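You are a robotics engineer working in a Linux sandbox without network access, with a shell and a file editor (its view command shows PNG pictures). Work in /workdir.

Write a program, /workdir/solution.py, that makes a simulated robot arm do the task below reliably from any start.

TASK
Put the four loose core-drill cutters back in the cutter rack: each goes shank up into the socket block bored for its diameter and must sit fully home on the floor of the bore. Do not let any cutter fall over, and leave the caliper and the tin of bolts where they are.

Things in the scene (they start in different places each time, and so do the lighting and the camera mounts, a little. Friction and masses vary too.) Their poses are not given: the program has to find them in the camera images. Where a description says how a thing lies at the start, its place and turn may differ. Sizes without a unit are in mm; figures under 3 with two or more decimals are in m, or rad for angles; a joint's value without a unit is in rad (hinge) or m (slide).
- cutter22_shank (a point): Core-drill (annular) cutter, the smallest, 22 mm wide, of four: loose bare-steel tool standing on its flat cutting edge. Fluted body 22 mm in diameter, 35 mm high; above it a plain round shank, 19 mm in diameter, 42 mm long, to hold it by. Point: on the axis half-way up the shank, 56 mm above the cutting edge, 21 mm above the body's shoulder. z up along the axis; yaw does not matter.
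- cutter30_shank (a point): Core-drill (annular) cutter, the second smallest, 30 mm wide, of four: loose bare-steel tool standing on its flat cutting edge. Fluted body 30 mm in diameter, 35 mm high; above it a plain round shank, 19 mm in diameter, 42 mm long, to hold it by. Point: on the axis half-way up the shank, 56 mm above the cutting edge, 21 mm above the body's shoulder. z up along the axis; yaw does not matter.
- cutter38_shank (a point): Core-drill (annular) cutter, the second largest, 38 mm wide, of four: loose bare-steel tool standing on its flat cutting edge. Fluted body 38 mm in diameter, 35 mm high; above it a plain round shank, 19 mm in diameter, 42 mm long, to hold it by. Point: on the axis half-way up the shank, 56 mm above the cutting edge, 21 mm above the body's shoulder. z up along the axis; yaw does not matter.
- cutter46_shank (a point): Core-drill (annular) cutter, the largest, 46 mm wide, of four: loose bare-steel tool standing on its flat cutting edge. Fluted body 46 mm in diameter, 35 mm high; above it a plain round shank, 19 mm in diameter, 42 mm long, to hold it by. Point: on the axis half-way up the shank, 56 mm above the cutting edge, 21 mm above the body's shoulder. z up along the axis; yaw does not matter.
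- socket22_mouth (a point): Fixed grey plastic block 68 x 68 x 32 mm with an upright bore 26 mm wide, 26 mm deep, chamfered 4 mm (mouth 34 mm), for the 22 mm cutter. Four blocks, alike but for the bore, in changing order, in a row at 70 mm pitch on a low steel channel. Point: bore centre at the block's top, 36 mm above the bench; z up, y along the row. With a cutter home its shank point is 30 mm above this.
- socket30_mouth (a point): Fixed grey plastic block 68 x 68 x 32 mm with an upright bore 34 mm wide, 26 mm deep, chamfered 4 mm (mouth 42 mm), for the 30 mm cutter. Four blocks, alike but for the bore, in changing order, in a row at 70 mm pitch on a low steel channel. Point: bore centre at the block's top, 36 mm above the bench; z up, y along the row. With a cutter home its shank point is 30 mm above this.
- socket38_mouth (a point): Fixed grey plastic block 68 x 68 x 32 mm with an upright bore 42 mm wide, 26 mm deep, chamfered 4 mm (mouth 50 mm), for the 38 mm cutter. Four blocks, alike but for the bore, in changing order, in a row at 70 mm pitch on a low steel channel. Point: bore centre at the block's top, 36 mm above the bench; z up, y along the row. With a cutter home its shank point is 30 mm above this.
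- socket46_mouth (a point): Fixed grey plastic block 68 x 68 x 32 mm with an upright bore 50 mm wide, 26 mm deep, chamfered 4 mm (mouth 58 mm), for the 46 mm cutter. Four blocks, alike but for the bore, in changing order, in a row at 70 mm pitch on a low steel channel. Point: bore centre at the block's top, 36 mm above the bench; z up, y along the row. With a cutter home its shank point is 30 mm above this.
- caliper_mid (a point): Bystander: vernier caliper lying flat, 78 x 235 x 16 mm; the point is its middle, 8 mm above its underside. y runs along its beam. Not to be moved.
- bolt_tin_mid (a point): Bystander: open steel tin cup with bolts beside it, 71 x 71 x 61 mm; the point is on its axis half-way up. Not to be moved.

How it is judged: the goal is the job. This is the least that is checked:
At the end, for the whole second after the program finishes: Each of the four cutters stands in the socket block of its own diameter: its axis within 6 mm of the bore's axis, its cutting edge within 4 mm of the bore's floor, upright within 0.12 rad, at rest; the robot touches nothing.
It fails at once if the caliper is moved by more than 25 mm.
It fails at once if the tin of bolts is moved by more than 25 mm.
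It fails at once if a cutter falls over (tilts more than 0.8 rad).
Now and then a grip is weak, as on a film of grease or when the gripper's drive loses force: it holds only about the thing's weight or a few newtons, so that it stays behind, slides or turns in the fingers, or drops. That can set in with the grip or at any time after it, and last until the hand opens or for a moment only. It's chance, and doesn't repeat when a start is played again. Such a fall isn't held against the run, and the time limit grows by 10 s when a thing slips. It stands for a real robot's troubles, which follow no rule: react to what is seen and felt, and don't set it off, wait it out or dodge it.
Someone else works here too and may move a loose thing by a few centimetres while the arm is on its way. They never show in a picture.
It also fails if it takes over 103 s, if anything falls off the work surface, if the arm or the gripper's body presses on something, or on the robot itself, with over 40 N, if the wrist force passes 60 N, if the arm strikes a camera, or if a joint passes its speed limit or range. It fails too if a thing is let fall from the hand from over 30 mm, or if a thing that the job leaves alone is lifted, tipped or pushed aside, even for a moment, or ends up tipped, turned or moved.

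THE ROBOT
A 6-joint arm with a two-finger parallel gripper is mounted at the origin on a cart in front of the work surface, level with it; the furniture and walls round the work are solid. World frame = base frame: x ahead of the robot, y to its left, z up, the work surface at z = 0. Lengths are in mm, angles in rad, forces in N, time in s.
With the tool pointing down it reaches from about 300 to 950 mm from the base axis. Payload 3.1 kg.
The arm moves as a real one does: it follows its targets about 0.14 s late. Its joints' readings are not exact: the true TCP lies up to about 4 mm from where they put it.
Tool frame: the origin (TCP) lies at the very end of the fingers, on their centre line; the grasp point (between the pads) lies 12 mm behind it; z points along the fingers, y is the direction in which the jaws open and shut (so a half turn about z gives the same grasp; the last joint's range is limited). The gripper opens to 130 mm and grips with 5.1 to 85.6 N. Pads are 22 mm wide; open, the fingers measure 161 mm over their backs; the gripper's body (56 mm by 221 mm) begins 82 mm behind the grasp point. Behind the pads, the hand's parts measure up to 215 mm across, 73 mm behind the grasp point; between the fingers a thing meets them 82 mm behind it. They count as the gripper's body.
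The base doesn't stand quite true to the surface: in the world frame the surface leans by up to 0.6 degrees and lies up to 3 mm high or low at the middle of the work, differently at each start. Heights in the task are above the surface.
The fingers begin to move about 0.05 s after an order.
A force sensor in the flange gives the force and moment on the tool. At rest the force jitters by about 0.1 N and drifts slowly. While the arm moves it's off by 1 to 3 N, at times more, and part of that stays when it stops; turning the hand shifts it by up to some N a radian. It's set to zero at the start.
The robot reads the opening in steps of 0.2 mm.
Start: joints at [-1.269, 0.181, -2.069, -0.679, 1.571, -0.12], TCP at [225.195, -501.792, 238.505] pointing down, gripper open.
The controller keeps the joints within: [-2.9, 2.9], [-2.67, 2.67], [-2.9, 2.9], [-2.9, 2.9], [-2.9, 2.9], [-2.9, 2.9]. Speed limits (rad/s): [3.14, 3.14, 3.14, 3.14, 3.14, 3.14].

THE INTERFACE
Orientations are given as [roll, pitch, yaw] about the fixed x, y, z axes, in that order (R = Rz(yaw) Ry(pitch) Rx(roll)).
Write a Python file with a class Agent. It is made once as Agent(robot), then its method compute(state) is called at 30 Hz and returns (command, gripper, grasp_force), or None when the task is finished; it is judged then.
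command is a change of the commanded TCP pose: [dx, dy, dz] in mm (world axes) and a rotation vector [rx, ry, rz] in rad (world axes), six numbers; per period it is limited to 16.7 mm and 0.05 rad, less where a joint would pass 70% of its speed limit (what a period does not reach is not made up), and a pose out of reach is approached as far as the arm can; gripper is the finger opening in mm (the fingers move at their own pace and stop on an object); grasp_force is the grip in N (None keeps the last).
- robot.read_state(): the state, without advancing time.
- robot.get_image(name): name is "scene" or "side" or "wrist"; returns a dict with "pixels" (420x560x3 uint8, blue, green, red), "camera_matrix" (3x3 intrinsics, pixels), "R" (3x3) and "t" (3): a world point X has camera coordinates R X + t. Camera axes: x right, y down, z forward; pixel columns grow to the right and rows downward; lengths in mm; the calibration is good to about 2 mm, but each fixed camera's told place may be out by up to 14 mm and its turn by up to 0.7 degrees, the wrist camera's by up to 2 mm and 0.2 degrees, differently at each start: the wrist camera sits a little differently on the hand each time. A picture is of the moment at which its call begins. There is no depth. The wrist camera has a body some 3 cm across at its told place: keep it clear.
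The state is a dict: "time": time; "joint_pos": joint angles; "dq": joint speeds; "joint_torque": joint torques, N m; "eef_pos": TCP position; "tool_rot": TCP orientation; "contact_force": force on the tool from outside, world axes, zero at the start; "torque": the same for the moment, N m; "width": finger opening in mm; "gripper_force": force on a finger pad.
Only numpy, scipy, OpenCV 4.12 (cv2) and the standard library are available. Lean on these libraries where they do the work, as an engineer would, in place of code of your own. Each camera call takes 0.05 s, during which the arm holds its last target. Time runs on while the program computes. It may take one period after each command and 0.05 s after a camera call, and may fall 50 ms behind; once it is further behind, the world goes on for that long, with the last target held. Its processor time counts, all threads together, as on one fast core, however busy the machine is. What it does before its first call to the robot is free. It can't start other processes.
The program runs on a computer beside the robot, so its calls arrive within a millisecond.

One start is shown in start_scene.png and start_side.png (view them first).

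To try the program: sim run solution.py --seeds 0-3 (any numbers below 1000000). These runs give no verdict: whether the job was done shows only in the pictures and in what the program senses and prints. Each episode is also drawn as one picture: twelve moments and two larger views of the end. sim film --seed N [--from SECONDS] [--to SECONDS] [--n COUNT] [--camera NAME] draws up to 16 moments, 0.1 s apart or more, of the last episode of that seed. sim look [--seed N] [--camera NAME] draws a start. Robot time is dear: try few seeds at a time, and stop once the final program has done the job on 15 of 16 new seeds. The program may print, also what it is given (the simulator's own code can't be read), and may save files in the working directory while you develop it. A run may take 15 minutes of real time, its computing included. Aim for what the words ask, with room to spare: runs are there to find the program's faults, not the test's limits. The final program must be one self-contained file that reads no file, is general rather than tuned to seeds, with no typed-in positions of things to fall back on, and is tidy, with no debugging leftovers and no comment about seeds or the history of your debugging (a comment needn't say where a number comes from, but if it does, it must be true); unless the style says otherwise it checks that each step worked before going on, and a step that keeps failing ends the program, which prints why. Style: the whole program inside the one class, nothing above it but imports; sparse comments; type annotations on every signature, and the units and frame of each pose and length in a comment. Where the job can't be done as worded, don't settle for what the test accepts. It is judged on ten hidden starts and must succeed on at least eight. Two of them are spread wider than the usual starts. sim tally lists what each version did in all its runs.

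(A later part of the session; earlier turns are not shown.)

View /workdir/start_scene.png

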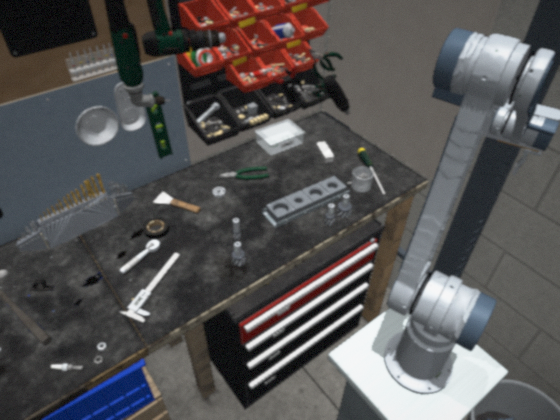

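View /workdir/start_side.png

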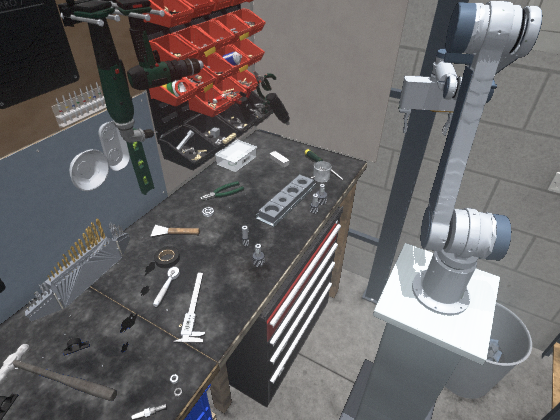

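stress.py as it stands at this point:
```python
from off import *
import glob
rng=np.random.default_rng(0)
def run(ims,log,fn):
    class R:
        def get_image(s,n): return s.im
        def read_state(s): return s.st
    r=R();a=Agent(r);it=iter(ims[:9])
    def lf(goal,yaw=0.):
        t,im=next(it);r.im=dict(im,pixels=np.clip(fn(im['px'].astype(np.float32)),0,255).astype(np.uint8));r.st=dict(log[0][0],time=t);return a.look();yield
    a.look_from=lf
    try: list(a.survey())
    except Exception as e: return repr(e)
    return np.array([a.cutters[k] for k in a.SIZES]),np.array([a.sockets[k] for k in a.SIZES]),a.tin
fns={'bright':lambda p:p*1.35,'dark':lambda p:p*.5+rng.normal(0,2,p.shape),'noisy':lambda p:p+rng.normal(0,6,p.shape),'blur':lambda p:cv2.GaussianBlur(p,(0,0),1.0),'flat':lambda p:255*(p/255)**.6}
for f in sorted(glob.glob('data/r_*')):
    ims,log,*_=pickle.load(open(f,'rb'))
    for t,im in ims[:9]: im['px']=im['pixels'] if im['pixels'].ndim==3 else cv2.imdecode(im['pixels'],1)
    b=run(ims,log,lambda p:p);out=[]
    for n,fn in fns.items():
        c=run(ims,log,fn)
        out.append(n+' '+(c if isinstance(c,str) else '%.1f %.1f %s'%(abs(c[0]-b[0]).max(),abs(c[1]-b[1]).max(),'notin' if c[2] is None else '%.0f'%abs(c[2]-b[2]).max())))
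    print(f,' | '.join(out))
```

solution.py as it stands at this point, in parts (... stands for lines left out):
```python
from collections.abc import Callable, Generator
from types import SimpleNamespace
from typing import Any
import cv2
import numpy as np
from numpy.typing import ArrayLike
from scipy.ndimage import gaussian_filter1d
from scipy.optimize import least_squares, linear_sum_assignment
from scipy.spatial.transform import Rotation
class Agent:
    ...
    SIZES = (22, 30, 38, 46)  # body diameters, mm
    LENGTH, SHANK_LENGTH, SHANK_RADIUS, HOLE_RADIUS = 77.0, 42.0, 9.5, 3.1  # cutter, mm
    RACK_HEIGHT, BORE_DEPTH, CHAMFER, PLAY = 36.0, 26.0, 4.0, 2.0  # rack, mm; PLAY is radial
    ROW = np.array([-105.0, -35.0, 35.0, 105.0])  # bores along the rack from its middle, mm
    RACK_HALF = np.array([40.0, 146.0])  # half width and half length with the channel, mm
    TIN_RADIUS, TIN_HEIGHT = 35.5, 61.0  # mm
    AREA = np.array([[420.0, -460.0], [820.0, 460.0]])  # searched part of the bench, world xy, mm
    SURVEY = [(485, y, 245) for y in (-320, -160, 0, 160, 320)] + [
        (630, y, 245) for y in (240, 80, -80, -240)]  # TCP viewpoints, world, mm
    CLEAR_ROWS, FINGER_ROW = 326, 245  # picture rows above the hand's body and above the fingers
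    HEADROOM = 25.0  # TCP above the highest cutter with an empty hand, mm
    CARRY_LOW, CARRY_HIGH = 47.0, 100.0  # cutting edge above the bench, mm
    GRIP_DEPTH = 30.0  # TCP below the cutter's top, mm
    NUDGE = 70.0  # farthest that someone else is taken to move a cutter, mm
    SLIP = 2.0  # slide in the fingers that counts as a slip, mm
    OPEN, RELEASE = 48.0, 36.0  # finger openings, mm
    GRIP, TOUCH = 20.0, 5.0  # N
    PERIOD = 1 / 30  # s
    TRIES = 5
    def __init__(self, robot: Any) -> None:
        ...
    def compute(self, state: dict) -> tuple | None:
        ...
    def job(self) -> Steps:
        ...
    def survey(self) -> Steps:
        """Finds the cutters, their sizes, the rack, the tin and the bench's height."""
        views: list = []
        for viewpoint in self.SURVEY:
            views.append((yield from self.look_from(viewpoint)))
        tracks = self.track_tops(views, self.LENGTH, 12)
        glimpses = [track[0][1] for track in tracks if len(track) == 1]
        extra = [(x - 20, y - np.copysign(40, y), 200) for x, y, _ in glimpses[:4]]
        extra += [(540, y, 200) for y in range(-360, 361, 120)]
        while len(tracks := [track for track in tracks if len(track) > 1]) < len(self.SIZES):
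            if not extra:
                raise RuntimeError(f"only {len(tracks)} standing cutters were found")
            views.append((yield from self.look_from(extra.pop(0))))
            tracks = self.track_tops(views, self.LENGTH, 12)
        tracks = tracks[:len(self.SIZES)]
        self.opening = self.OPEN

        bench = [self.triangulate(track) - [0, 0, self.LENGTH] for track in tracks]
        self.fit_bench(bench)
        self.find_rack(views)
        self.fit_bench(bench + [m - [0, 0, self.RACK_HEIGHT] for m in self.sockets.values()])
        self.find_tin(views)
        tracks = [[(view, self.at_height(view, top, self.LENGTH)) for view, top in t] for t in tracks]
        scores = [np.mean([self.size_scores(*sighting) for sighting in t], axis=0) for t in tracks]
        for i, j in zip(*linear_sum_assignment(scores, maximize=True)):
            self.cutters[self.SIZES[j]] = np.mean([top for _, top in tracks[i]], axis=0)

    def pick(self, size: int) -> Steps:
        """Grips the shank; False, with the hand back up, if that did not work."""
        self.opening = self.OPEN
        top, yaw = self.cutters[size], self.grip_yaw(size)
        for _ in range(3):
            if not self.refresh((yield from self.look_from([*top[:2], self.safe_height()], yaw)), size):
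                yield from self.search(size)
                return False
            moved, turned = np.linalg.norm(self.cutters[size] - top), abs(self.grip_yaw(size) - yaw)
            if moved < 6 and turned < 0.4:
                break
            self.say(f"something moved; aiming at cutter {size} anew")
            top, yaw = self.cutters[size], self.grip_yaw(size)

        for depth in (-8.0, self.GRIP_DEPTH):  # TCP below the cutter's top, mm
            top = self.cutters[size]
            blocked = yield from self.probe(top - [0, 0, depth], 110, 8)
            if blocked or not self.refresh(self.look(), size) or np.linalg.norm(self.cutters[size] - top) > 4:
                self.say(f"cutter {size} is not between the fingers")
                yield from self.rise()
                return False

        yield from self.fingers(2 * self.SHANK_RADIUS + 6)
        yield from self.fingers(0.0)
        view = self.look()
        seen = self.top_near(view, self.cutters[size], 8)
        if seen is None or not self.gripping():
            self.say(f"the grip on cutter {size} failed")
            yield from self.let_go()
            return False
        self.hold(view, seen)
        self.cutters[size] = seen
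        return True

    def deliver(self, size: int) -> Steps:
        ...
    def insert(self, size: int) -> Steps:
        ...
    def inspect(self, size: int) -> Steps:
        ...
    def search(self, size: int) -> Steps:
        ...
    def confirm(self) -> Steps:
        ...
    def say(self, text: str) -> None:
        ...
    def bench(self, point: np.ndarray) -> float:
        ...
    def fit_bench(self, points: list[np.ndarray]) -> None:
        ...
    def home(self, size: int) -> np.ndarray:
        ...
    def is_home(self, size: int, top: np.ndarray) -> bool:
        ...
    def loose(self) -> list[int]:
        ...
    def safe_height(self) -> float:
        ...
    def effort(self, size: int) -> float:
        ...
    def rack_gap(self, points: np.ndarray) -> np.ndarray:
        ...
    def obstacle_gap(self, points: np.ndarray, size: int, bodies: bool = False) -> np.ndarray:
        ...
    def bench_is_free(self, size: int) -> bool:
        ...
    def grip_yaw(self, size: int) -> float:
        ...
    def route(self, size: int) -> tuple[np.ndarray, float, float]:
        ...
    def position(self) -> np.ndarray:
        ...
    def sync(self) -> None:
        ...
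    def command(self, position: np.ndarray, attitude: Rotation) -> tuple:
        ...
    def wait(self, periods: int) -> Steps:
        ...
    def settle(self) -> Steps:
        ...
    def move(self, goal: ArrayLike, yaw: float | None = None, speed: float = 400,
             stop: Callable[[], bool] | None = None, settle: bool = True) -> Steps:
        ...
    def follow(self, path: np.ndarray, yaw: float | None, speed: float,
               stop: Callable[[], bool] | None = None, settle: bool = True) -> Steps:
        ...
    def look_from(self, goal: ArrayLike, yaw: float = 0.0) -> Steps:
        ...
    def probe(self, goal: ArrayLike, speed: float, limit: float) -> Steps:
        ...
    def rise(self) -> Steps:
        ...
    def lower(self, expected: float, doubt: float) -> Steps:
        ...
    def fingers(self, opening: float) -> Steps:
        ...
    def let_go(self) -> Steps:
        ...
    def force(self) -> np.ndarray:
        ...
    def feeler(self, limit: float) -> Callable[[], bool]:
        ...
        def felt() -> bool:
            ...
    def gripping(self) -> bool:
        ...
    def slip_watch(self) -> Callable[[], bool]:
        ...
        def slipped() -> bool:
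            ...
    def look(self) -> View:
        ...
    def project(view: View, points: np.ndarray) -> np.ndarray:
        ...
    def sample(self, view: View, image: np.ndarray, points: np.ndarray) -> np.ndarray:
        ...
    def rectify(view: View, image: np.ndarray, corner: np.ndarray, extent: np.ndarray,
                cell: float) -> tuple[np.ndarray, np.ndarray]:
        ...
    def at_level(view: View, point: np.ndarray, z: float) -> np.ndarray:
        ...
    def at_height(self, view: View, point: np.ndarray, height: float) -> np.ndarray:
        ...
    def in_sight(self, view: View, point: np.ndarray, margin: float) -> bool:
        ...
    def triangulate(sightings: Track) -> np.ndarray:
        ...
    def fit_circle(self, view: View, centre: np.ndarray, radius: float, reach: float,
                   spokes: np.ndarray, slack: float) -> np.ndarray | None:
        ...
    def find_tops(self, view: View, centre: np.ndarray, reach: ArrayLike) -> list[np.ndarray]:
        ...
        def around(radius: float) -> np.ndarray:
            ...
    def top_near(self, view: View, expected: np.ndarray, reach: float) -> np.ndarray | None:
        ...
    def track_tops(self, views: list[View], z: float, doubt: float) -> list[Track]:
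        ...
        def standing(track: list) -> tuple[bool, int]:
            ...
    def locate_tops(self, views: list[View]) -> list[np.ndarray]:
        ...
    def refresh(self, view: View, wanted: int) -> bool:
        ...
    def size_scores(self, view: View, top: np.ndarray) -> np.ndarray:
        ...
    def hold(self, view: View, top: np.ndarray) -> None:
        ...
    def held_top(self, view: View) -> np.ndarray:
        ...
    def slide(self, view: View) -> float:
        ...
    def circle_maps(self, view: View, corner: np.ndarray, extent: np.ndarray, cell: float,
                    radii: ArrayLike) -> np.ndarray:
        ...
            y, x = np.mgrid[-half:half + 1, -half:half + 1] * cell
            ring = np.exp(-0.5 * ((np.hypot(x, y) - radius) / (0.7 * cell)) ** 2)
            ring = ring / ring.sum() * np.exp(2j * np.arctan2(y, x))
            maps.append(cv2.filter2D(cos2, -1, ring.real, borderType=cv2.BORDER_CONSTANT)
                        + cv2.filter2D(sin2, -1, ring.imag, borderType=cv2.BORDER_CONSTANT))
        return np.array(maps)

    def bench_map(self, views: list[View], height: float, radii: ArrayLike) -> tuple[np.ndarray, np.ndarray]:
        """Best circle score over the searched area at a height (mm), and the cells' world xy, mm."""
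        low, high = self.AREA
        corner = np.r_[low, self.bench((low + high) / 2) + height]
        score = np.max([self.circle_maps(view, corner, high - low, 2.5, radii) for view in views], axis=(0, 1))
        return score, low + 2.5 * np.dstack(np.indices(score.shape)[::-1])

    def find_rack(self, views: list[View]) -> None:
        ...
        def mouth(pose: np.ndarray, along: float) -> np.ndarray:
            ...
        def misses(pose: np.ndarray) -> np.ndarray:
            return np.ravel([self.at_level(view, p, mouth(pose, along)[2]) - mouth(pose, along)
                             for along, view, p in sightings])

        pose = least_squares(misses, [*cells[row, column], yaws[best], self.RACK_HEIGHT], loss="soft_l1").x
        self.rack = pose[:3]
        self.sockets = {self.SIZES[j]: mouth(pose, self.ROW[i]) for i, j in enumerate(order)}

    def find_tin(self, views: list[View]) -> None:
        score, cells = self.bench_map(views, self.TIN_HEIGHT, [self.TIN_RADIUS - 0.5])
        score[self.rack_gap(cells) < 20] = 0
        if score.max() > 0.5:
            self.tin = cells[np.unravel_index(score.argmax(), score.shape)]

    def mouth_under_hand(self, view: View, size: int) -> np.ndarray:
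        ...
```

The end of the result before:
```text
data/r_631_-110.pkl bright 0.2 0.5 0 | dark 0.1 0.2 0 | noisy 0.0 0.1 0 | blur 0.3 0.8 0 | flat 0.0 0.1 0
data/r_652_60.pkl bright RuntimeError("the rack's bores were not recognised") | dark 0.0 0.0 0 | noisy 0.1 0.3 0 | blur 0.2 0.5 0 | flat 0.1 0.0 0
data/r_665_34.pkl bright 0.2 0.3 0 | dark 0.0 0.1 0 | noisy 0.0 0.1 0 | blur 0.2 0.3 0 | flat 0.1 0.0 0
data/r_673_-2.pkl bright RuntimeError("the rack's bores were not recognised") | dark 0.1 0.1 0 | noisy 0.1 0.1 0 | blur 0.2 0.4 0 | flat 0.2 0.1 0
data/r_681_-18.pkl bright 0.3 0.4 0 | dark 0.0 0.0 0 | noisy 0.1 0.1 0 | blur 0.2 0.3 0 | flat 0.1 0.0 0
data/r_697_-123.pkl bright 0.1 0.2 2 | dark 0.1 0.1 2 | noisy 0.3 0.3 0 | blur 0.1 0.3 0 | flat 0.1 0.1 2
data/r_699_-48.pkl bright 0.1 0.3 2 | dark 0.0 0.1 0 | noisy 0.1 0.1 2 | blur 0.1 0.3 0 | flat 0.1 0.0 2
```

```bash
cd /workdir; cat > st2.py <<'E'
exec(open('stress.py').read().split("for f in sorted")[0])
import solution
from scipy.optimize import linear_sum_assignment as L
def spy(m,maximize=False):
    if maximize and np.array(m)[0][0]!=.55: print(np.array(m), L(m,maximize=True)[1])
    return L(m,maximize=maximize)
solution.linear_sum_assignment=spy
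T=[]
for f in ['data/r_652_60.pkl','data/r_673_-2.pkl']:
    ims,log,*_=pickle.load(open(f,'rb'))
    for t,im in ims[:9]: im['px']=im['pixels'] if im['pixels'].ndim==3 else cv2.imdecode(im['pixels'],1)
    for g in (1,1.2,1.35):
        print(f,g);r=run(ims,log,lambda p:p*g);print(r if isinstance(r,str) else r[1].ravel())
    T.append(np.hstack([np.clip(ims[6][1]['px']*g,0,255).astype(np.uint8) for g in (1.,1.2,1.35)]))
cv2.imwrite('m.png',np.vstack(T))
E
python3 st2.py
```

View /workdir/m.png

```text
data/r_652_60.pkl 1
[[1.68 0.95 0.55 0.63]
 [0.93 1.44 1.71 1.01]
 [1.53 1.72 0.94 0.83]
 [0.69 0.94 1.61 1.73]] [0 2 1 3]
[670.51 -43.13  37.94 646.17  94.74  37.55 658.34  25.8   37.75 633.99 163.67  37.36]
data/r_652_60.pkl 1.2
[[1.36 0.67 0.45 0.52]
 [0.78 1.19 1.36 0.85]
 [1.33 1.4  0.71 0.73]
 [0.67 0.87 1.42 1.45]] [0 2 1 3]
[670.87 -43.28  38.02 646.46  94.58  37.62 658.66  25.65  37.82 634.25 163.5   37.42]
data/r_652_60.pkl 1.35
[[0.71 0.99 0.84 0.63]
 [1.05 0.85 0.49 0.5 ]
 [0.65 0.82 1.16 0.96]
 [0.34 0.3  0.32 0.47]] [1 0 2 3]
RuntimeError("the rack's bores were not recognised")
data/r_673_-2.pkl 1
[[1.47 1.66 0.96 0.74]
 [0.8  0.98 1.39 1.64]
 [1.56 0.89 0.5  0.64]
 [0.91 1.4  1.66 0.99]] [1 3 0 2]
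[[0.55 0.33 0.22 0.19]
 [0.55 0.16 0.59 0.89]
 [0.55 0.87 0.29 0.15]
 [0.55 0.36 0.85 0.34]] [0 3 1 2]
[ 672.54   32.64   37.66  676.68 -107.3    37.37  670.46  102.61   37.81  674.61  -37.33   37.52]
data/r_673_-2.pkl 1.2
[[1.27 1.5  0.81 0.64]
 [0.73 0.88 1.23 1.51]
 [1.43 0.74 0.43 0.49]
 [0.79 1.22 1.52 0.85]] [1 3 0 2]
[[0.55 0.34 0.22 0.19]
 [0.55 0.16 0.61 0.9 ]
 [0.55 0.87 0.29 0.15]
 [0.55 0.37 0.84 0.35]] [0 3 1 2]
[ 672.45   32.68   37.82  676.52 -107.26   37.48  670.42  102.65   37.98  674.49  -37.29   37.65]
data/r_673_-2.pkl 1.35
[[0.53 0.44 0.51 0.55]
 [0.44 0.4  0.45 0.54]
 [0.43 0.24 0.23 0.23]
 [0.85 0.95 1.07 0.62]] [1 3 0 2]
RuntimeError("the rack's bores were not recognised")
```

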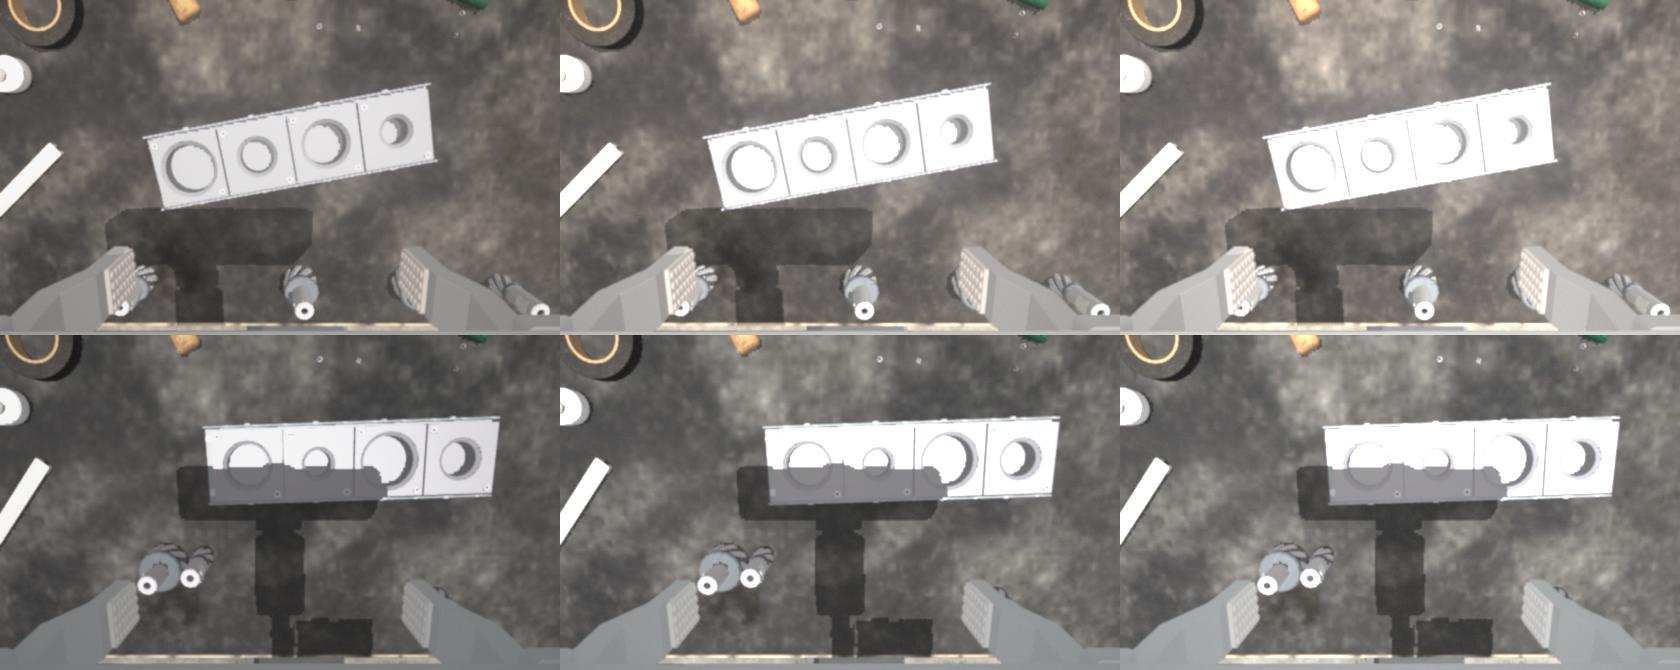

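```bash
cd /workdir; python3 - <<'E'
s=open('solution.py').read()
def rep(a,b,n=1):
    global s
    assert s.count(a)==n,(a,s.count(a))
    s=s.replace(a,b)
def block(start,end,new):
    global s
    i=s.index(start);j=s.index(end,i);s=s[:i]+new+s[j:]
block("    def bench_map(","    def find_tin(",'''    def bench_maps(self, views: list[View], height: float, radii: ArrayLike) -> tuple[np.ndarray, ...]:
        """Circle score, log brightness and world xy (mm) of the area's cells, height (mm) above the bench."""
        low, high = self.AREA
        corner = np.r_[low, self.bench((low + high) / 2) + height]
        score = np.max([self.circle_maps(view, corner, high - low, self.CELL, radii) for view in views], axis=(0, 1))
        flats, valid = zip(*(self.rectify(view, view.log[:self.FINGER_ROW], corner, high - low, self.CELL)
                             for view in views))
        light = np.ma.array(flats, mask=~np.array(valid)).mean(axis=0)
        light = (light - np.ma.median(light)).filled(0).astype(np.float32)
        return score, light, low + self.CELL * np.dstack(np.indices(score.shape)[::-1])

    def find_row(self, views: list[View], mouths: np.ndarray) -> np.ndarray:
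        """Rough middle (world xy, mm) and yaw of four round mouths (radii, mm) in pale blocks."""
        score, light, cells = self.bench_maps(views, self.RACK_HEIGHT, mouths)
        score = cv2.dilate(score, np.ones((3, 3))) + 2 * cv2.blur(np.clip(light, 0, 0.6), (25, 25))
        middle = (np.array(score.shape[::-1]) - 1) / 2
        yaws = np.radians(np.arange(-90, 90, 1.5))
        votes = np.array([sum(cv2.getRectSubPix(score, score.shape[::-1], tuple(middle + bore / self.CELL))
                              for bore in np.outer(self.ROW, [-np.sin(yaw), np.cos(yaw)])) for yaw in yaws])
        best, row, column = np.unravel_index(votes.argmax(), votes.shape)
        return np.r_[cells[row, column], yaws[best]]

    def mouth(self, pose: np.ndarray, index: int) -> np.ndarray:
        """Mouth centre (world, mm); pose: rack's middle (world xy, mm), yaw, height above the bench (mm)."""
        spot = pose[:2] + self.ROW[index] * np.array([-np.sin(pose[2]), np.cos(pose[2])])
        return np.r_[spot, self.bench(spot) + pose[3]]

    def find_rack(self, views: list[View]) -> None:
        bores = np.array(self.SIZES) / 2 + self.PLAY  # radii, mm
        mouths = bores + self.CHAMFER
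        rough = np.r_[self.find_row(views, mouths), self.RACK_HEIGHT]

        table, places = [], []  # by block and size: the score and the mouth's sightings
        for index in range(len(self.ROW)):
            guess = self.mouth(rough, index)
            near = [view for view in views if self.in_sight(view, guess, 25)]
            near = sorted(near, key=lambda view: np.linalg.norm(view.eye - guess))[:3]
            if not near:
                raise RuntimeError("the rack was not found")
            corner, extent = guess - [44, 44, 0], np.array([88, 88])
            maps = np.array([self.circle_maps(view, corner, extent, 1.0, mouths)
                             + self.circle_maps(view, corner - [0, 0, self.CHAMFER], extent, 1.0, bores)
                             for view in near])[..., 34:55, 34:55]
            table.append(maps.max(axis=(2, 3)).mean(axis=0))
            places.append([[(view, guess + [*np.subtract(cv2.minMaxLoc(score)[3], 10), 0])
                            for view, score in zip(near, by_view)] for by_view in maps.swapaxes(0, 1)])
        blocks, order = linear_sum_assignment(table, maximize=True)
        if np.array(table)[blocks, order].min() < 0.8:
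            raise RuntimeError("the rack's bores were not recognised")

        sightings = []
        for i, j in enumerate(order):
            for view, peak in places[i][j]:
                fine = self.fit_circle(view, peak, mouths[j], 1.75, self.spokes, 0.3)
                sightings.append((i, view, peak if fine is None else fine))

        def misses(pose: np.ndarray) -> np.ndarray:
            return np.ravel([self.at_level(view, seen, self.mouth(pose, i)[2]) - self.mouth(pose, i)
                             for i, view, seen in sightings])

        pose = least_squares(misses, rough, loss="soft_l1").x
        self.rack = pose[:3]
        self.sockets = {self.SIZES[j]: self.mouth(pose, i) for i, j in enumerate(order)}

''')
rep("score, cells = self.bench_map(views, self.TIN","score, _, cells = self.bench_maps(views, self.TIN")
rep("    SURVEY = [","    CELL = 2.5  # cell of the bench maps, mm\n    SURVEY = [")
open('solution.py','w').write(s)
E
python3 stress.py; python3 st2.py | grep -A6 1.35
```

```text
data/r_631_-110.pkl bright 0.2 0.5 0 | dark 0.1 0.2 0 | noisy 0.0 0.1 0 | blur 0.3 0.8 0 | flat 0.0 0.1 0
data/r_652_60.pkl bright RuntimeError("the rack's bores were not recognised") | dark 0.0 0.0 0 | noisy 0.1 0.3 0 | blur 0.2 0.4 0 | flat 0.1 0.0 0
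data/r_665_34.pkl bright 0.3 0.6 0 | dark 0.0 0.1 0 | noisy 0.0 0.1 0 | blur 0.2 0.3 0 | flat 0.1 0.0 0
data/r_673_-2.pkl bright 0.3 0.4 0 | dark 0.1 0.1 0 | noisy 0.1 0.1 0 | blur 0.2 0.4 0 | flat 0.2 0.0 0
data/r_681_-18.pkl bright 0.4 0.5 0 | dark 0.0 0.0 0 | noisy 0.1 0.1 0 | blur 0.2 0.3 0 | flat 0.1 0.0 0
data/r_697_-123.pkl bright 0.1 0.2 2 | dark 0.1 0.2 2 | noisy 0.3 0.1 0 | blur 0.1 0.3 2 | flat 0.1 0.0 2
data/r_699_-48.pkl bright 0.1 0.3 2 | dark 0.0 0.0 0 | noisy 0.1 0.1 2 | blur 0.1 0.3 0 | flat 0.1 0.0 2
data/r_652_60.pkl 1.35
[[0.8  0.41 0.37 0.48]
 [0.71 0.99 0.84 0.68]
 [1.04 0.85 0.5  0.58]
 [0.66 0.83 1.15 0.96]] [3 1 0 2]
RuntimeError("the rack's bores were not recognised")
data/r_673_-2.pkl 1
--
data/r_673_-2.pkl 1.35
[[0.94 0.97 0.59 0.61]
 [0.65 0.73 0.92 1.01]
 [0.9  0.46 0.35 0.47]
 [0.62 0.89 0.99 0.62]] [1 3 0 2]
[[0.55 0.33 0.23 0.19]
 [0.55 0.16 0.62 0.9 ]
```

```bash
cd /workdir; python3 - <<'E'
s=open('solution.py').read()
def rep(a,b,n=1):
    global s
    assert s.count(a)==n,(a,s.count(a))
    s=s.replace(a,b)
rep("""        self.find_rack(views)
""","""        if not self.find_rack(views):
            for along in (-80, 0, 80):
                views.append((yield from self.look_from([self.rack[0] - 15, self.rack[1] + along, 150])))
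            if not self.find_rack(views):
                raise RuntimeError("the rack's bores were not recognised")
""")
rep("def find_rack(self, views: list[View]) -> None:\n","def find_rack(self, views: list[View]) -> bool:\n        \"\"\"Places the rack and tells its bores apart; False if only its rough place is known.\"\"\"\n")
rep("""        rough = np.r_[self.find_row(views, mouths), self.RACK_HEIGHT]
""","""        self.rack = self.find_row(views, mouths)
        rough = np.r_[self.rack, self.RACK_HEIGHT]
""")
rep("""                raise RuntimeError("the rack was not found")""","""                return False""")
rep("""< 0.8:
            raise RuntimeError("the rack's bores were not recognised")""","""< 0.9:
            return False""")
rep("""for i, j in enumerate(order)}
""","""for i, j in enumerate(order)}
        return True
""")
open('solution.py','w').write(s)
E
cat -n solution.py | sed -n 1,400p
```

```text
     1	from collections.abc import Callable, Generator
     2	from types import SimpleNamespace
     3	from typing import Any
     4	
     5	import cv2
     6	import numpy as np
     7	from numpy.typing import ArrayLike
     8	from scipy.ndimage import gaussian_filter1d
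     9	from scipy.optimize import least_squares, linear_sum_assignment
    10	from scipy.spatial.transform import Rotation
    11	
    12	
    13	class Agent:
    14	    """Racks four core-drill cutters, guided by the wrist camera and the force sensor.
    15	
    16	    Lengths are in mm, angles in rad, forces in N and times in s. Points and yaws are in the
    17	    world frame unless a comment says otherwise. A cutter's place is the centre of its top face.
    18	    """
    19	
    20	    Steps = Generator[tuple, None, Any]
    21	    View = SimpleNamespace
    22	    Track = list[tuple[View, np.ndarray]]  # sightings: a view and a world point (mm) on its line of sight
    23	
    24	    SIZES = (22, 30, 38, 46)  # body diameters, mm
    25	    LENGTH, SHANK_LENGTH, SHANK_RADIUS, HOLE_RADIUS = 77.0, 42.0, 9.5, 3.1  # cutter, mm
    26	    RACK_HEIGHT, BORE_DEPTH, CHAMFER, PLAY = 36.0, 26.0, 4.0, 2.0  # rack, mm; PLAY is radial
    27	    ROW = np.array([-105.0, -35.0, 35.0, 105.0])  # bores along the rack from its middle, mm
    28	    RACK_HALF = np.array([40.0, 146.0])  # half width and half length with the channel, mm
    29	    TIN_RADIUS, TIN_HEIGHT = 35.5, 61.0  # mm
    30	    AREA = np.array([[420.0, -460.0], [820.0, 460.0]])  # searched part of the bench, world xy, mm
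    31	    CELL = 2.5  # cell of the bench maps, mm
    32	    SURVEY = [(485, y, 245) for y in (-320, -160, 0, 160, 320)] + [
    33	        (630, y, 245) for y in (240, 80, -80, -240)]  # TCP viewpoints, world, mm
    34	    CLEAR_ROWS, FINGER_ROW = 326, 245  # picture rows above the hand's body and above the fingers
    35	    HEADROOM = 25.0  # TCP above the highest cutter with an empty hand, mm
    36	    CARRY_LOW, CARRY_HIGH = 47.0, 100.0  # cutting edge above the bench, mm
    37	    GRIP_DEPTH = 30.0  # TCP below the cutter's top, mm
    38	    NUDGE = 70.0  # farthest that someone else is taken to move a cutter, mm
    39	    SLIP = 2.0  # slide in the fingers that counts as a slip, mm
    40	    OPEN, RELEASE = 48.0, 36.0  # finger openings, mm
    41	    GRIP, TOUCH = 20.0, 5.0  # N
    42	    PERIOD = 1 / 30  # s
    43	    TRIES = 5
    44	
    45	    def __init__(self, robot: Any) -> None:
    46	        cv2.setNumThreads(1)
    47	        self.robot = robot
    48	        self.state: dict = {}
    49	        self.target = np.zeros(3)  # commanded TCP, world, mm
    50	        self.attitude = Rotation.identity()  # commanded tool orientation, world
    51	        self.opening = 130.0  # mm
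    52	        self.plane = np.zeros(3)  # bench height in mm = plane @ (1, x, y), world
    53	        self.cutters: dict[int, np.ndarray] = {}  # top centres, world, mm
    54	        self.lost: set[int] = set()
    55	        self.sockets: dict[int, np.ndarray] = {}  # mouth centres, world, mm
    56	        self.rack = np.zeros(3)  # middle (world xy, mm) and yaw
    57	        self.tin: np.ndarray | None = None  # world xy, mm
    58	        self.held = np.zeros(3)  # top of the gripped cutter, wrist camera frame, mm
    59	        self.hang = 0.0  # TCP above the gripped cutter's cutting edge, mm
    60	        angles = np.arange(48) * np.pi / 24
    61	        self.spokes = np.c_[np.cos(angles), np.sin(angles), 0 * angles]
    62	        self.steps = self.job()
    63	
    64	    def compute(self, state: dict) -> tuple | None:
    65	        self.state = state
    66	        return next(self.steps, None)
    67	
    68	    # ---- The job
    69	
    70	    def job(self) -> Steps:
    71	        self.sync()
    72	        try:
    73	            yield from self.survey()
    74	            tries = dict.fromkeys(self.SIZES, 0)
    75	            while self.loose():
    76	                size = min(self.loose(), key=self.effort)
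    77	                tries[size] += 1
    78	                if tries[size] > self.TRIES:
    79	                    raise RuntimeError(f"cutter {size} is not home after {self.TRIES} tries")
    80	                if (yield from self.pick(size)):
    81	                    yield from self.deliver(size)
    82	                    yield from self.inspect(size)
    83	                if not self.loose():
    84	                    yield from self.confirm()
    85	            if self.lost:
    86	                raise RuntimeError(f"cutters {sorted(self.lost)} fell over or are out of sight")
    87	            self.say("all four cutters are home")
    88	        except RuntimeError as error:
    89	            self.say(f"giving up: {error}")
    90	
    91	    def survey(self) -> Steps:
    92	        """Finds the cutters, their sizes, the rack, the tin and the bench's height."""
    93	        views: list = []
    94	        for viewpoint in self.SURVEY:
    95	            views.append((yield from self.look_from(viewpoint)))
    96	        tracks = self.track_tops(views, self.LENGTH, 12)
    97	        glimpses = [track[0][1] for track in tracks if len(track) == 1]
    98	        extra = [(x - 20, y - np.copysign(40, y), 200) for x, y, _ in glimpses[:4]]
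    99	        extra += [(540, y, 200) for y in range(-360, 361, 120)]
   100	        while len(tracks := [track for track in tracks if len(track) > 1]) < len(self.SIZES):
   101	            if not extra:
   102	                raise RuntimeError(f"only {len(tracks)} standing cutters were found")
   103	            views.append((yield from self.look_from(extra.pop(0))))
   104	            tracks = self.track_tops(views, self.LENGTH, 12)
   105	        tracks = tracks[:len(self.SIZES)]
   106	        self.opening = self.OPEN
   107	
   108	        bench = [self.triangulate(track) - [0, 0, self.LENGTH] for track in tracks]
   109	        self.fit_bench(bench)
   110	        if not self.find_rack(views):
   111	            for along in (-80, 0, 80):
   112	                views.append((yield from self.look_from([self.rack[0] - 15, self.rack[1] + along, 150])))
   113	            if not self.find_rack(views):
   114	                raise RuntimeError("the rack's bores were not recognised")
   115	        self.fit_bench(bench + [m - [0, 0, self.RACK_HEIGHT] for m in self.sockets.values()])
   116	        self.find_tin(views)
   117	        tracks = [[(view, self.at_height(view, top, self.LENGTH)) for view, top in t] for t in tracks]
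   118	        scores = [np.mean([self.size_scores(*sighting) for sighting in t], axis=0) for t in tracks]
   119	        for i, j in zip(*linear_sum_assignment(scores, maximize=True)):
   120	            self.cutters[self.SIZES[j]] = np.mean([top for _, top in tracks[i]], axis=0)
   121	
   122	    def pick(self, size: int) -> Steps:
   123	        """Grips the shank; False, with the hand back up, if that did not work."""
   124	        self.opening = self.OPEN
   125	        top, yaw = self.cutters[size], self.grip_yaw(size)
   126	        for _ in range(3):
   127	            if not self.refresh((yield from self.look_from([*top[:2], self.safe_height()], yaw)), size):
   128	                yield from self.search(size)
   129	                return False
   130	            moved, turned = np.linalg.norm(self.cutters[size] - top), abs(self.grip_yaw(size) - yaw)
   131	            if moved < 6 and turned < 0.4:
   132	                break
   133	            self.say(f"something moved; aiming at cutter {size} anew")
   134	            top, yaw = self.cutters[size], self.grip_yaw(size)
   135	
   136	        for depth in (-8.0, self.GRIP_DEPTH):  # TCP below the cutter's top, mm
   137	            top = self.cutters[size]
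   138	            blocked = yield from self.probe(top - [0, 0, depth], 110, 8)
   139	            if blocked or not self.refresh(self.look(), size) or np.linalg.norm(self.cutters[size] - top) > 4:
   140	                self.say(f"cutter {size} is not between the fingers")
   141	                yield from self.rise()
   142	                return False
   143	
   144	        yield from self.fingers(2 * self.SHANK_RADIUS + 6)
   145	        yield from self.fingers(0.0)
   146	        view = self.look()
   147	        seen = self.top_near(view, self.cutters[size], 8)
   148	        if seen is None or not self.gripping():
   149	            self.say(f"the grip on cutter {size} failed")
   150	            yield from self.let_go()
   151	            return False
   152	        self.hold(view, seen)
   153	        self.cutters[size] = seen
   154	        return True
   155	
   156	    def deliver(self, size: int) -> Steps:
   157	        """Carries the gripped cutter to its bore, or sets it down if it slips on the way."""
   158	        start = self.cutters[size]
   159	        speed = min(4.5 * size, 170)  # mm/s; narrow cutters topple more easily
   160	        for _ in range(self.TRIES):
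   161	            curve, height, _ = self.route(size)
   162	            height = max(height, start[2] - self.LENGTH - self.bench(start) + 10)
   163	            path = np.c_[curve - curve[0] + self.target[:2],
   164	                         [self.bench(spot) + height + self.hang for spot in curve]]
   165	            slipped = yield from self.move(path[0], speed=90, stop=self.slip_watch(), settle=False)
   166	            if not slipped:
   167	                slipped = yield from self.follow(path, self.rack[2], speed, self.slip_watch())
   168	            view = self.look()
   169	            slide, top = self.slide(view), self.held_top(view)
   170	            self.cutters[size] = np.r_[top[:2], start[2]]
   171	            if not slipped and slide <= self.SLIP:
   172	                yield from self.insert(size)
   173	                break
   174	            self.say(f"cutter {size} slipped")
   175	            if not self.gripping():
   176	                break
   177	            unmoved = np.linalg.norm(top[:2] - start[:2]) < 5
   178	            if unmoved or self.bench_is_free(size):
   179	                footing = start[2] - self.LENGTH if unmoved else self.bench(top)
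   180	                yield from self.lower(footing + self.hang, slide + 4)
   181	                break
   182	            self.hold(view, top - [0, 0, slide])
   183	        else:
   184	            yield from self.lower(self.bench(self.target) + self.hang, self.RACK_HEIGHT + 4)
   185	        yield from self.let_go()
   186	
   187	    def insert(self, size: int) -> Steps:
   188	        """Centres the gripped cutter over its bore and feels its way to the floor."""
   189	        level = self.sockets[size][2] + self.hang  # TCP height with the edge at the mouth, world, mm
   190	        if self.target[2] > level + 16:
   191	            yield from self.probe([*self.target[:2], level + 11], 120, 8)
   192	        view = self.look()
   193	        # Mouth and cutter are measured in one picture, so the camera's mounting error cancels.
   194	        goal = (view.tcp + self.mouth_under_hand(view, size) - self.held_top(view))[:2]
   195	        for height in (7, 3):
   196	            aim = self.target[:2] + 0.8 * (goal - self.position()[:2])
   197	            yield from self.probe([*aim, level + height], 40, 8)
   198	        for _ in range(5):
   199	            rest = self.force()
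   200	            inside = [*self.target[:2], level - 8]
   201	            if not self.gripping() or not (yield from self.probe(inside, 30, self.TOUCH + 2)):
   202	                break
   203	            self.say(f"cutter {size} touched the rim")
   204	            push = (self.force() - rest)[:2]
   205	            aside = 1.5 * push / max(np.linalg.norm(push), 2.0)
   206	            yield from self.move([*(self.target[:2] + aside), self.position()[2] + 3], speed=40)
   207	        yield from self.lower(level - self.BORE_DEPTH, 4)
   208	        self.cutters[size] = self.home(size)
   209	
   210	    def inspect(self, size: int) -> Steps:
   211	        """Finds out where the cutter ended up after the hand let go."""
   212	        seen = self.refresh(self.look(), size)
   213	        if not seen or np.linalg.norm(self.cutters[size] - self.home(size)) > self.PLAY + 1.5:
   214	            yield from self.search(size)
   215	        if size not in self.lost:
   216	            self.say(f"cutter {size} is {'not home yet' if size in self.loose() else 'home'}")
   217	
   218	    def search(self, size: int) -> Steps:
   219	        """Looks for a cutter, on the bench or the rack, round the place where it was last."""
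   220	        x, y, _ = self.cutters[size]
   221	        others = [top for other, top in self.cutters.items() if other != size]
   222	        views: list = []
   223	        for dx, dy in ((-25, -50), (-25, 50), (-80, 0), (40, 0)):
   224	            views.append((yield from self.look_from([x + dx, y + dy, 190])))
   225	            tops = [top for top in self.locate_tops(views)
   226	                    if np.linalg.norm((top - others)[:, :2], axis=1).min() > 15]
   227	            if tops:
   228	                self.cutters[size] = tops[np.argmin([np.hypot(*(top[:2] - [x, y])) for top in tops])]
   229	                return
   230	        self.say(f"cutter {size} is no longer standing near where it was")
   231	        self.lost.add(size)
   232	
   233	    def confirm(self) -> Steps:
   234	        """Measures the place and height of every cutter in the rack."""
   235	        views: list = []
   236	        side = np.copysign(55, self.target[1] - self.rack[1])
   237	        for dy in (side, -side):
   238	            views.append((yield from self.look_from([self.rack[0] - 25, self.rack[1] + dy, 200])))
   239	        tops = self.locate_tops(views)
   240	        for size in self.SIZES:
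   241	            if size not in self.lost and not any(self.is_home(size, top) for top in tops):
   242	                yield from self.search(size)
   243	
   244	    def say(self, text: str) -> None:
   245	        print(f"{self.state['time']:5.1f} s: {text}")
   246	
   247	    # ---- Layout and planning
   248	
   249	    def bench(self, point: np.ndarray) -> float:
   250	        return float(self.plane @ [1, point[0], point[1]])
   251	
   252	    def fit_bench(self, points: list[np.ndarray]) -> None:
   253	        """Least squares, with the slopes held towards level where the points leave them open."""
   254	        rows = [[1, x, y] for x, y, _ in points] + [[0, 150, 0], [0, 0, 150], [0.01, 0, 0]]
   255	        self.plane = np.linalg.lstsq(rows, [z for *_, z in points] + [0, 0, 0], rcond=None)[0]
   256	
   257	    def home(self, size: int) -> np.ndarray:
   258	        return self.sockets[size] + [0, 0, self.LENGTH - self.BORE_DEPTH]
   259	
   260	    def is_home(self, size: int, top: np.ndarray) -> bool:
   261	        error = top - self.home(size)
   262	        return bool(np.linalg.norm(error[:2]) < self.PLAY + 4 and abs(error[2]) < 5)
   263	
   264	    def loose(self) -> list[int]:
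   265	        return [size for size, top in self.cutters.items()
   266	                if size not in self.lost and not self.is_home(size, top)]
   267	
   268	    def safe_height(self) -> float:
   269	        """World height at which the empty hand clears every cutter, mm."""
   270	        tops = [*self.cutters.values(), *map(self.home, self.SIZES)]
   271	        return max(top[2] for top in tops) + self.HEADROOM
   272	
   273	    def effort(self, size: int) -> float:
   274	        return self.route(size)[2] + 0.3 * np.linalg.norm(self.cutters[size] - self.target)
   275	
   276	    def rack_gap(self, points: np.ndarray) -> np.ndarray:
   277	        """Distance of world xy points outside the rack's outline, mm; negative inside."""
   278	        cos, sin = np.cos(self.rack[2]), np.sin(self.rack[2])
   279	        local = (points - self.rack[:2]) @ np.array([[cos, -sin], [sin, cos]])
   280	        return (np.abs(local) - self.RACK_HALF).max(axis=-1)
   281	
   282	    def obstacle_gap(self, points: np.ndarray, size: int, bodies: bool = False) -> np.ndarray:
   283	        """Distance of world xy points from the tin and the other cutters, mm.
   284	
   285	        A cutter on the bench counts with its shank alone unless bodies is set.
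   286	        """
   287	        discs = [(p[:2], other / 2 if bodies or self.rack_gap(p[:2]) < 0 else self.SHANK_RADIUS)
   288	                 for other, p in self.cutters.items() if other != size]
   289	        if self.tin is not None:
   290	            discs.append((self.tin, self.TIN_RADIUS + (15 if bodies else 2)))
   291	        return np.min([np.linalg.norm(points - c, axis=-1) - r for c, r in discs], axis=0)
   292	
   293	    def bench_is_free(self, size: int) -> bool:
   294	        spot = self.cutters[size][:2]
   295	        return min(self.rack_gap(spot), self.obstacle_gap(spot, size, True)) > size / 2 + 2
   296	
   297	    def grip_yaw(self, size: int) -> float:
   298	        """The yaw nearest the rack's that leaves the open fingers room."""
   299	        turns = np.radians(np.arange(-90, 91, 10))
   300	        yaws = self.rack[2] + turns
   301	        corners = np.array([x + 1j * side * (self.OPEN / 2 + y)  # tool xy, mm
   302	                            for x in (-12, 0, 12) for y in (0, 10, 20) for side in (-1, 1)])
   303	        spots = np.exp(1j * yaws)[:, None] * corners
   304	        points = self.cutters[size][:2] + np.stack([spots.real, spots.imag], axis=-1)
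   305	        room = self.obstacle_gap(points, size).min(axis=1)
   306	        return float(yaws[np.argmax(np.minimum(room, 25) - 4 * np.abs(turns))])
   307	
   308	    def route(self, size: int) -> tuple[np.ndarray, float, float]:
   309	        """Bezier curve to the bore (world xy, mm), carrying height (mm) and cost.
   310	
   311	        The cutter goes low, round the obstacles; over them only if there is no such way.
   312	        """
   313	        start, end = self.cutters[size][:2], self.sockets[size][:2]
   314	        handles = np.vstack([r * self.spokes[::4, :2] for r in (15, 70, 140)])
   315	        u = np.linspace(0, 1, 40)[:, None]
   316	        curves = ((1 - u) ** 2 * ((1 + 2 * u) * start + 3 * u * handles[:, None, None])
   317	                  + u ** 2 * ((3 - 2 * u) * end + 3 * (1 - u) * handles[None, :, None]))
   318	        curves = curves.reshape(-1, len(u), 2)
   319	        gap = self.obstacle_gap(curves, size) - size / 2
   320	        legs = np.diff(curves, axis=1)
   321	        toll = 1 + (self.rack_gap(curves) < size / 2) + (np.maximum(40 - gap, 0) / 15) ** 2
   322	        bends = np.linalg.norm(np.diff(legs, axis=1), axis=-1).sum(axis=1)
   323	        cost = (np.linalg.norm(legs, axis=-1) * toll[:, 1:]).sum(axis=1) + 4 * bends
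   324	        cost[gap.min(axis=1) < min(10, gap[0, 0] - 0.5)] = np.inf
   325	        cost[curves[..., 0].min(axis=1) < min(self.AREA[0, 0] + 40, start[0] - 0.5)] = np.inf
   326	        if np.isinf(cost.min()):
   327	            return start + u * (end - start), self.CARRY_HIGH, 1e4
   328	        return curves[cost.argmin()], self.CARRY_LOW, cost.min()
   329	
   330	    # ---- Motion and touch
   331	
   332	    def position(self) -> np.ndarray:
   333	        return np.array(self.state["eef_pos"], float)
   334	
   335	    def sync(self) -> None:
   336	        self.target = self.position()
   337	        self.attitude = Rotation.from_euler("xyz", self.state["tool_rot"])
   338	
   339	    def command(self, position: np.ndarray, attitude: Rotation) -> tuple:
   340	        step = np.r_[position - self.target, (attitude * self.attitude.inv()).as_rotvec()]
   341	        self.target, self.attitude = position, attitude
   342	        return step, self.opening, self.GRIP
   343	
   344	    def wait(self, periods: int) -> Steps:
   345	        for _ in range(periods):
   346	            yield self.command(self.target, self.attitude)
   347	
   348	    def settle(self) -> Steps:
   349	        speeds = []
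   350	        while len(speeds) < 7 or (max(speeds[-2:]) > 0.015 and len(speeds) < 25):
   351	            yield from self.wait(1)
   352	            speeds.append(np.abs(self.state["dq"]).max())
   353	
   354	    def move(self, goal: ArrayLike, yaw: float | None = None, speed: float = 400,
   355	             stop: Callable[[], bool] | None = None, settle: bool = True) -> Steps:
   356	        """Straight move to a world point, mm."""
   357	        path = np.array([self.target, goal], float)
   358	        return (yield from self.follow(path, yaw, speed, stop, settle))
   359	
   360	    def follow(self, path: np.ndarray, yaw: float | None, speed: float,
   361	               stop: Callable[[], bool] | None = None, settle: bool = True) -> Steps:
   362	        """Moves along world points (mm) at up to speed (mm/s); True if stop cut it short."""
   363	        first = self.attitude
   364	        last = first if yaw is None else Rotation.from_euler("xyz", [np.pi, 0, yaw])
   365	        turn = (last * first.inv()).as_rotvec()
   366	        marks = np.r_[0, np.cumsum(np.linalg.norm(np.diff(path, axis=0), axis=1))]
   367	        cruise = max(marks[-1] / speed, np.linalg.norm(turn) / 1.2, 0.1)
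   368	        ramp = np.hanning(int(np.clip(speed / 35, 2, 12)) + 2)[1:-1]
   369	        pace = np.convolve(np.ones(int(np.ceil(cruise / self.PERIOD))), ramp)
   370	        for share in np.cumsum(pace) / pace.sum():
   371	            position = np.array([np.interp(share * marks[-1], marks, axis) for axis in path.T])
   372	            yield self.command(position, Rotation.from_rotvec(share * turn) * first)
   373	            if stop and stop():
   374	                yield from self.settle()
   375	                return True
   376	        if settle:
   377	            yield from self.settle()
   378	        return bool(settle and stop and stop())
   379	
   380	    def look_from(self, goal: ArrayLike, yaw: float = 0.0) -> Steps:
   381	        """Takes a picture with the TCP at a world point (mm), made up to if the arm falls short."""
   382	        for _ in range(3):
   383	            yield from self.move(goal, yaw, 450)
   384	            turned = Rotation.from_euler("xyz", self.state["tool_rot"]) * self.attitude.inv()
   385	            if np.linalg.norm(self.position() - goal) < 3.5 and turned.magnitude() < 0.008:
   386	                return self.look()
   387	            self.sync()
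   388	        raise RuntimeError(f"the arm cannot reach {np.round(goal)}")
   389	
   390	    def probe(self, goal: ArrayLike, speed: float, limit: float) -> Steps:
   391	        """Moves to a world point (mm); True if a lasting force over limit or a drop stops it."""
   392	        touching = self.feeler(limit)
   393	        for _ in range(4):
   394	            if not (yield from self.move(goal, speed=speed, stop=touching)):
   395	                return False
   396	            if touching():
   397	                break
   398	        return True
   399	
   400	    def rise(self) -> Steps:
```

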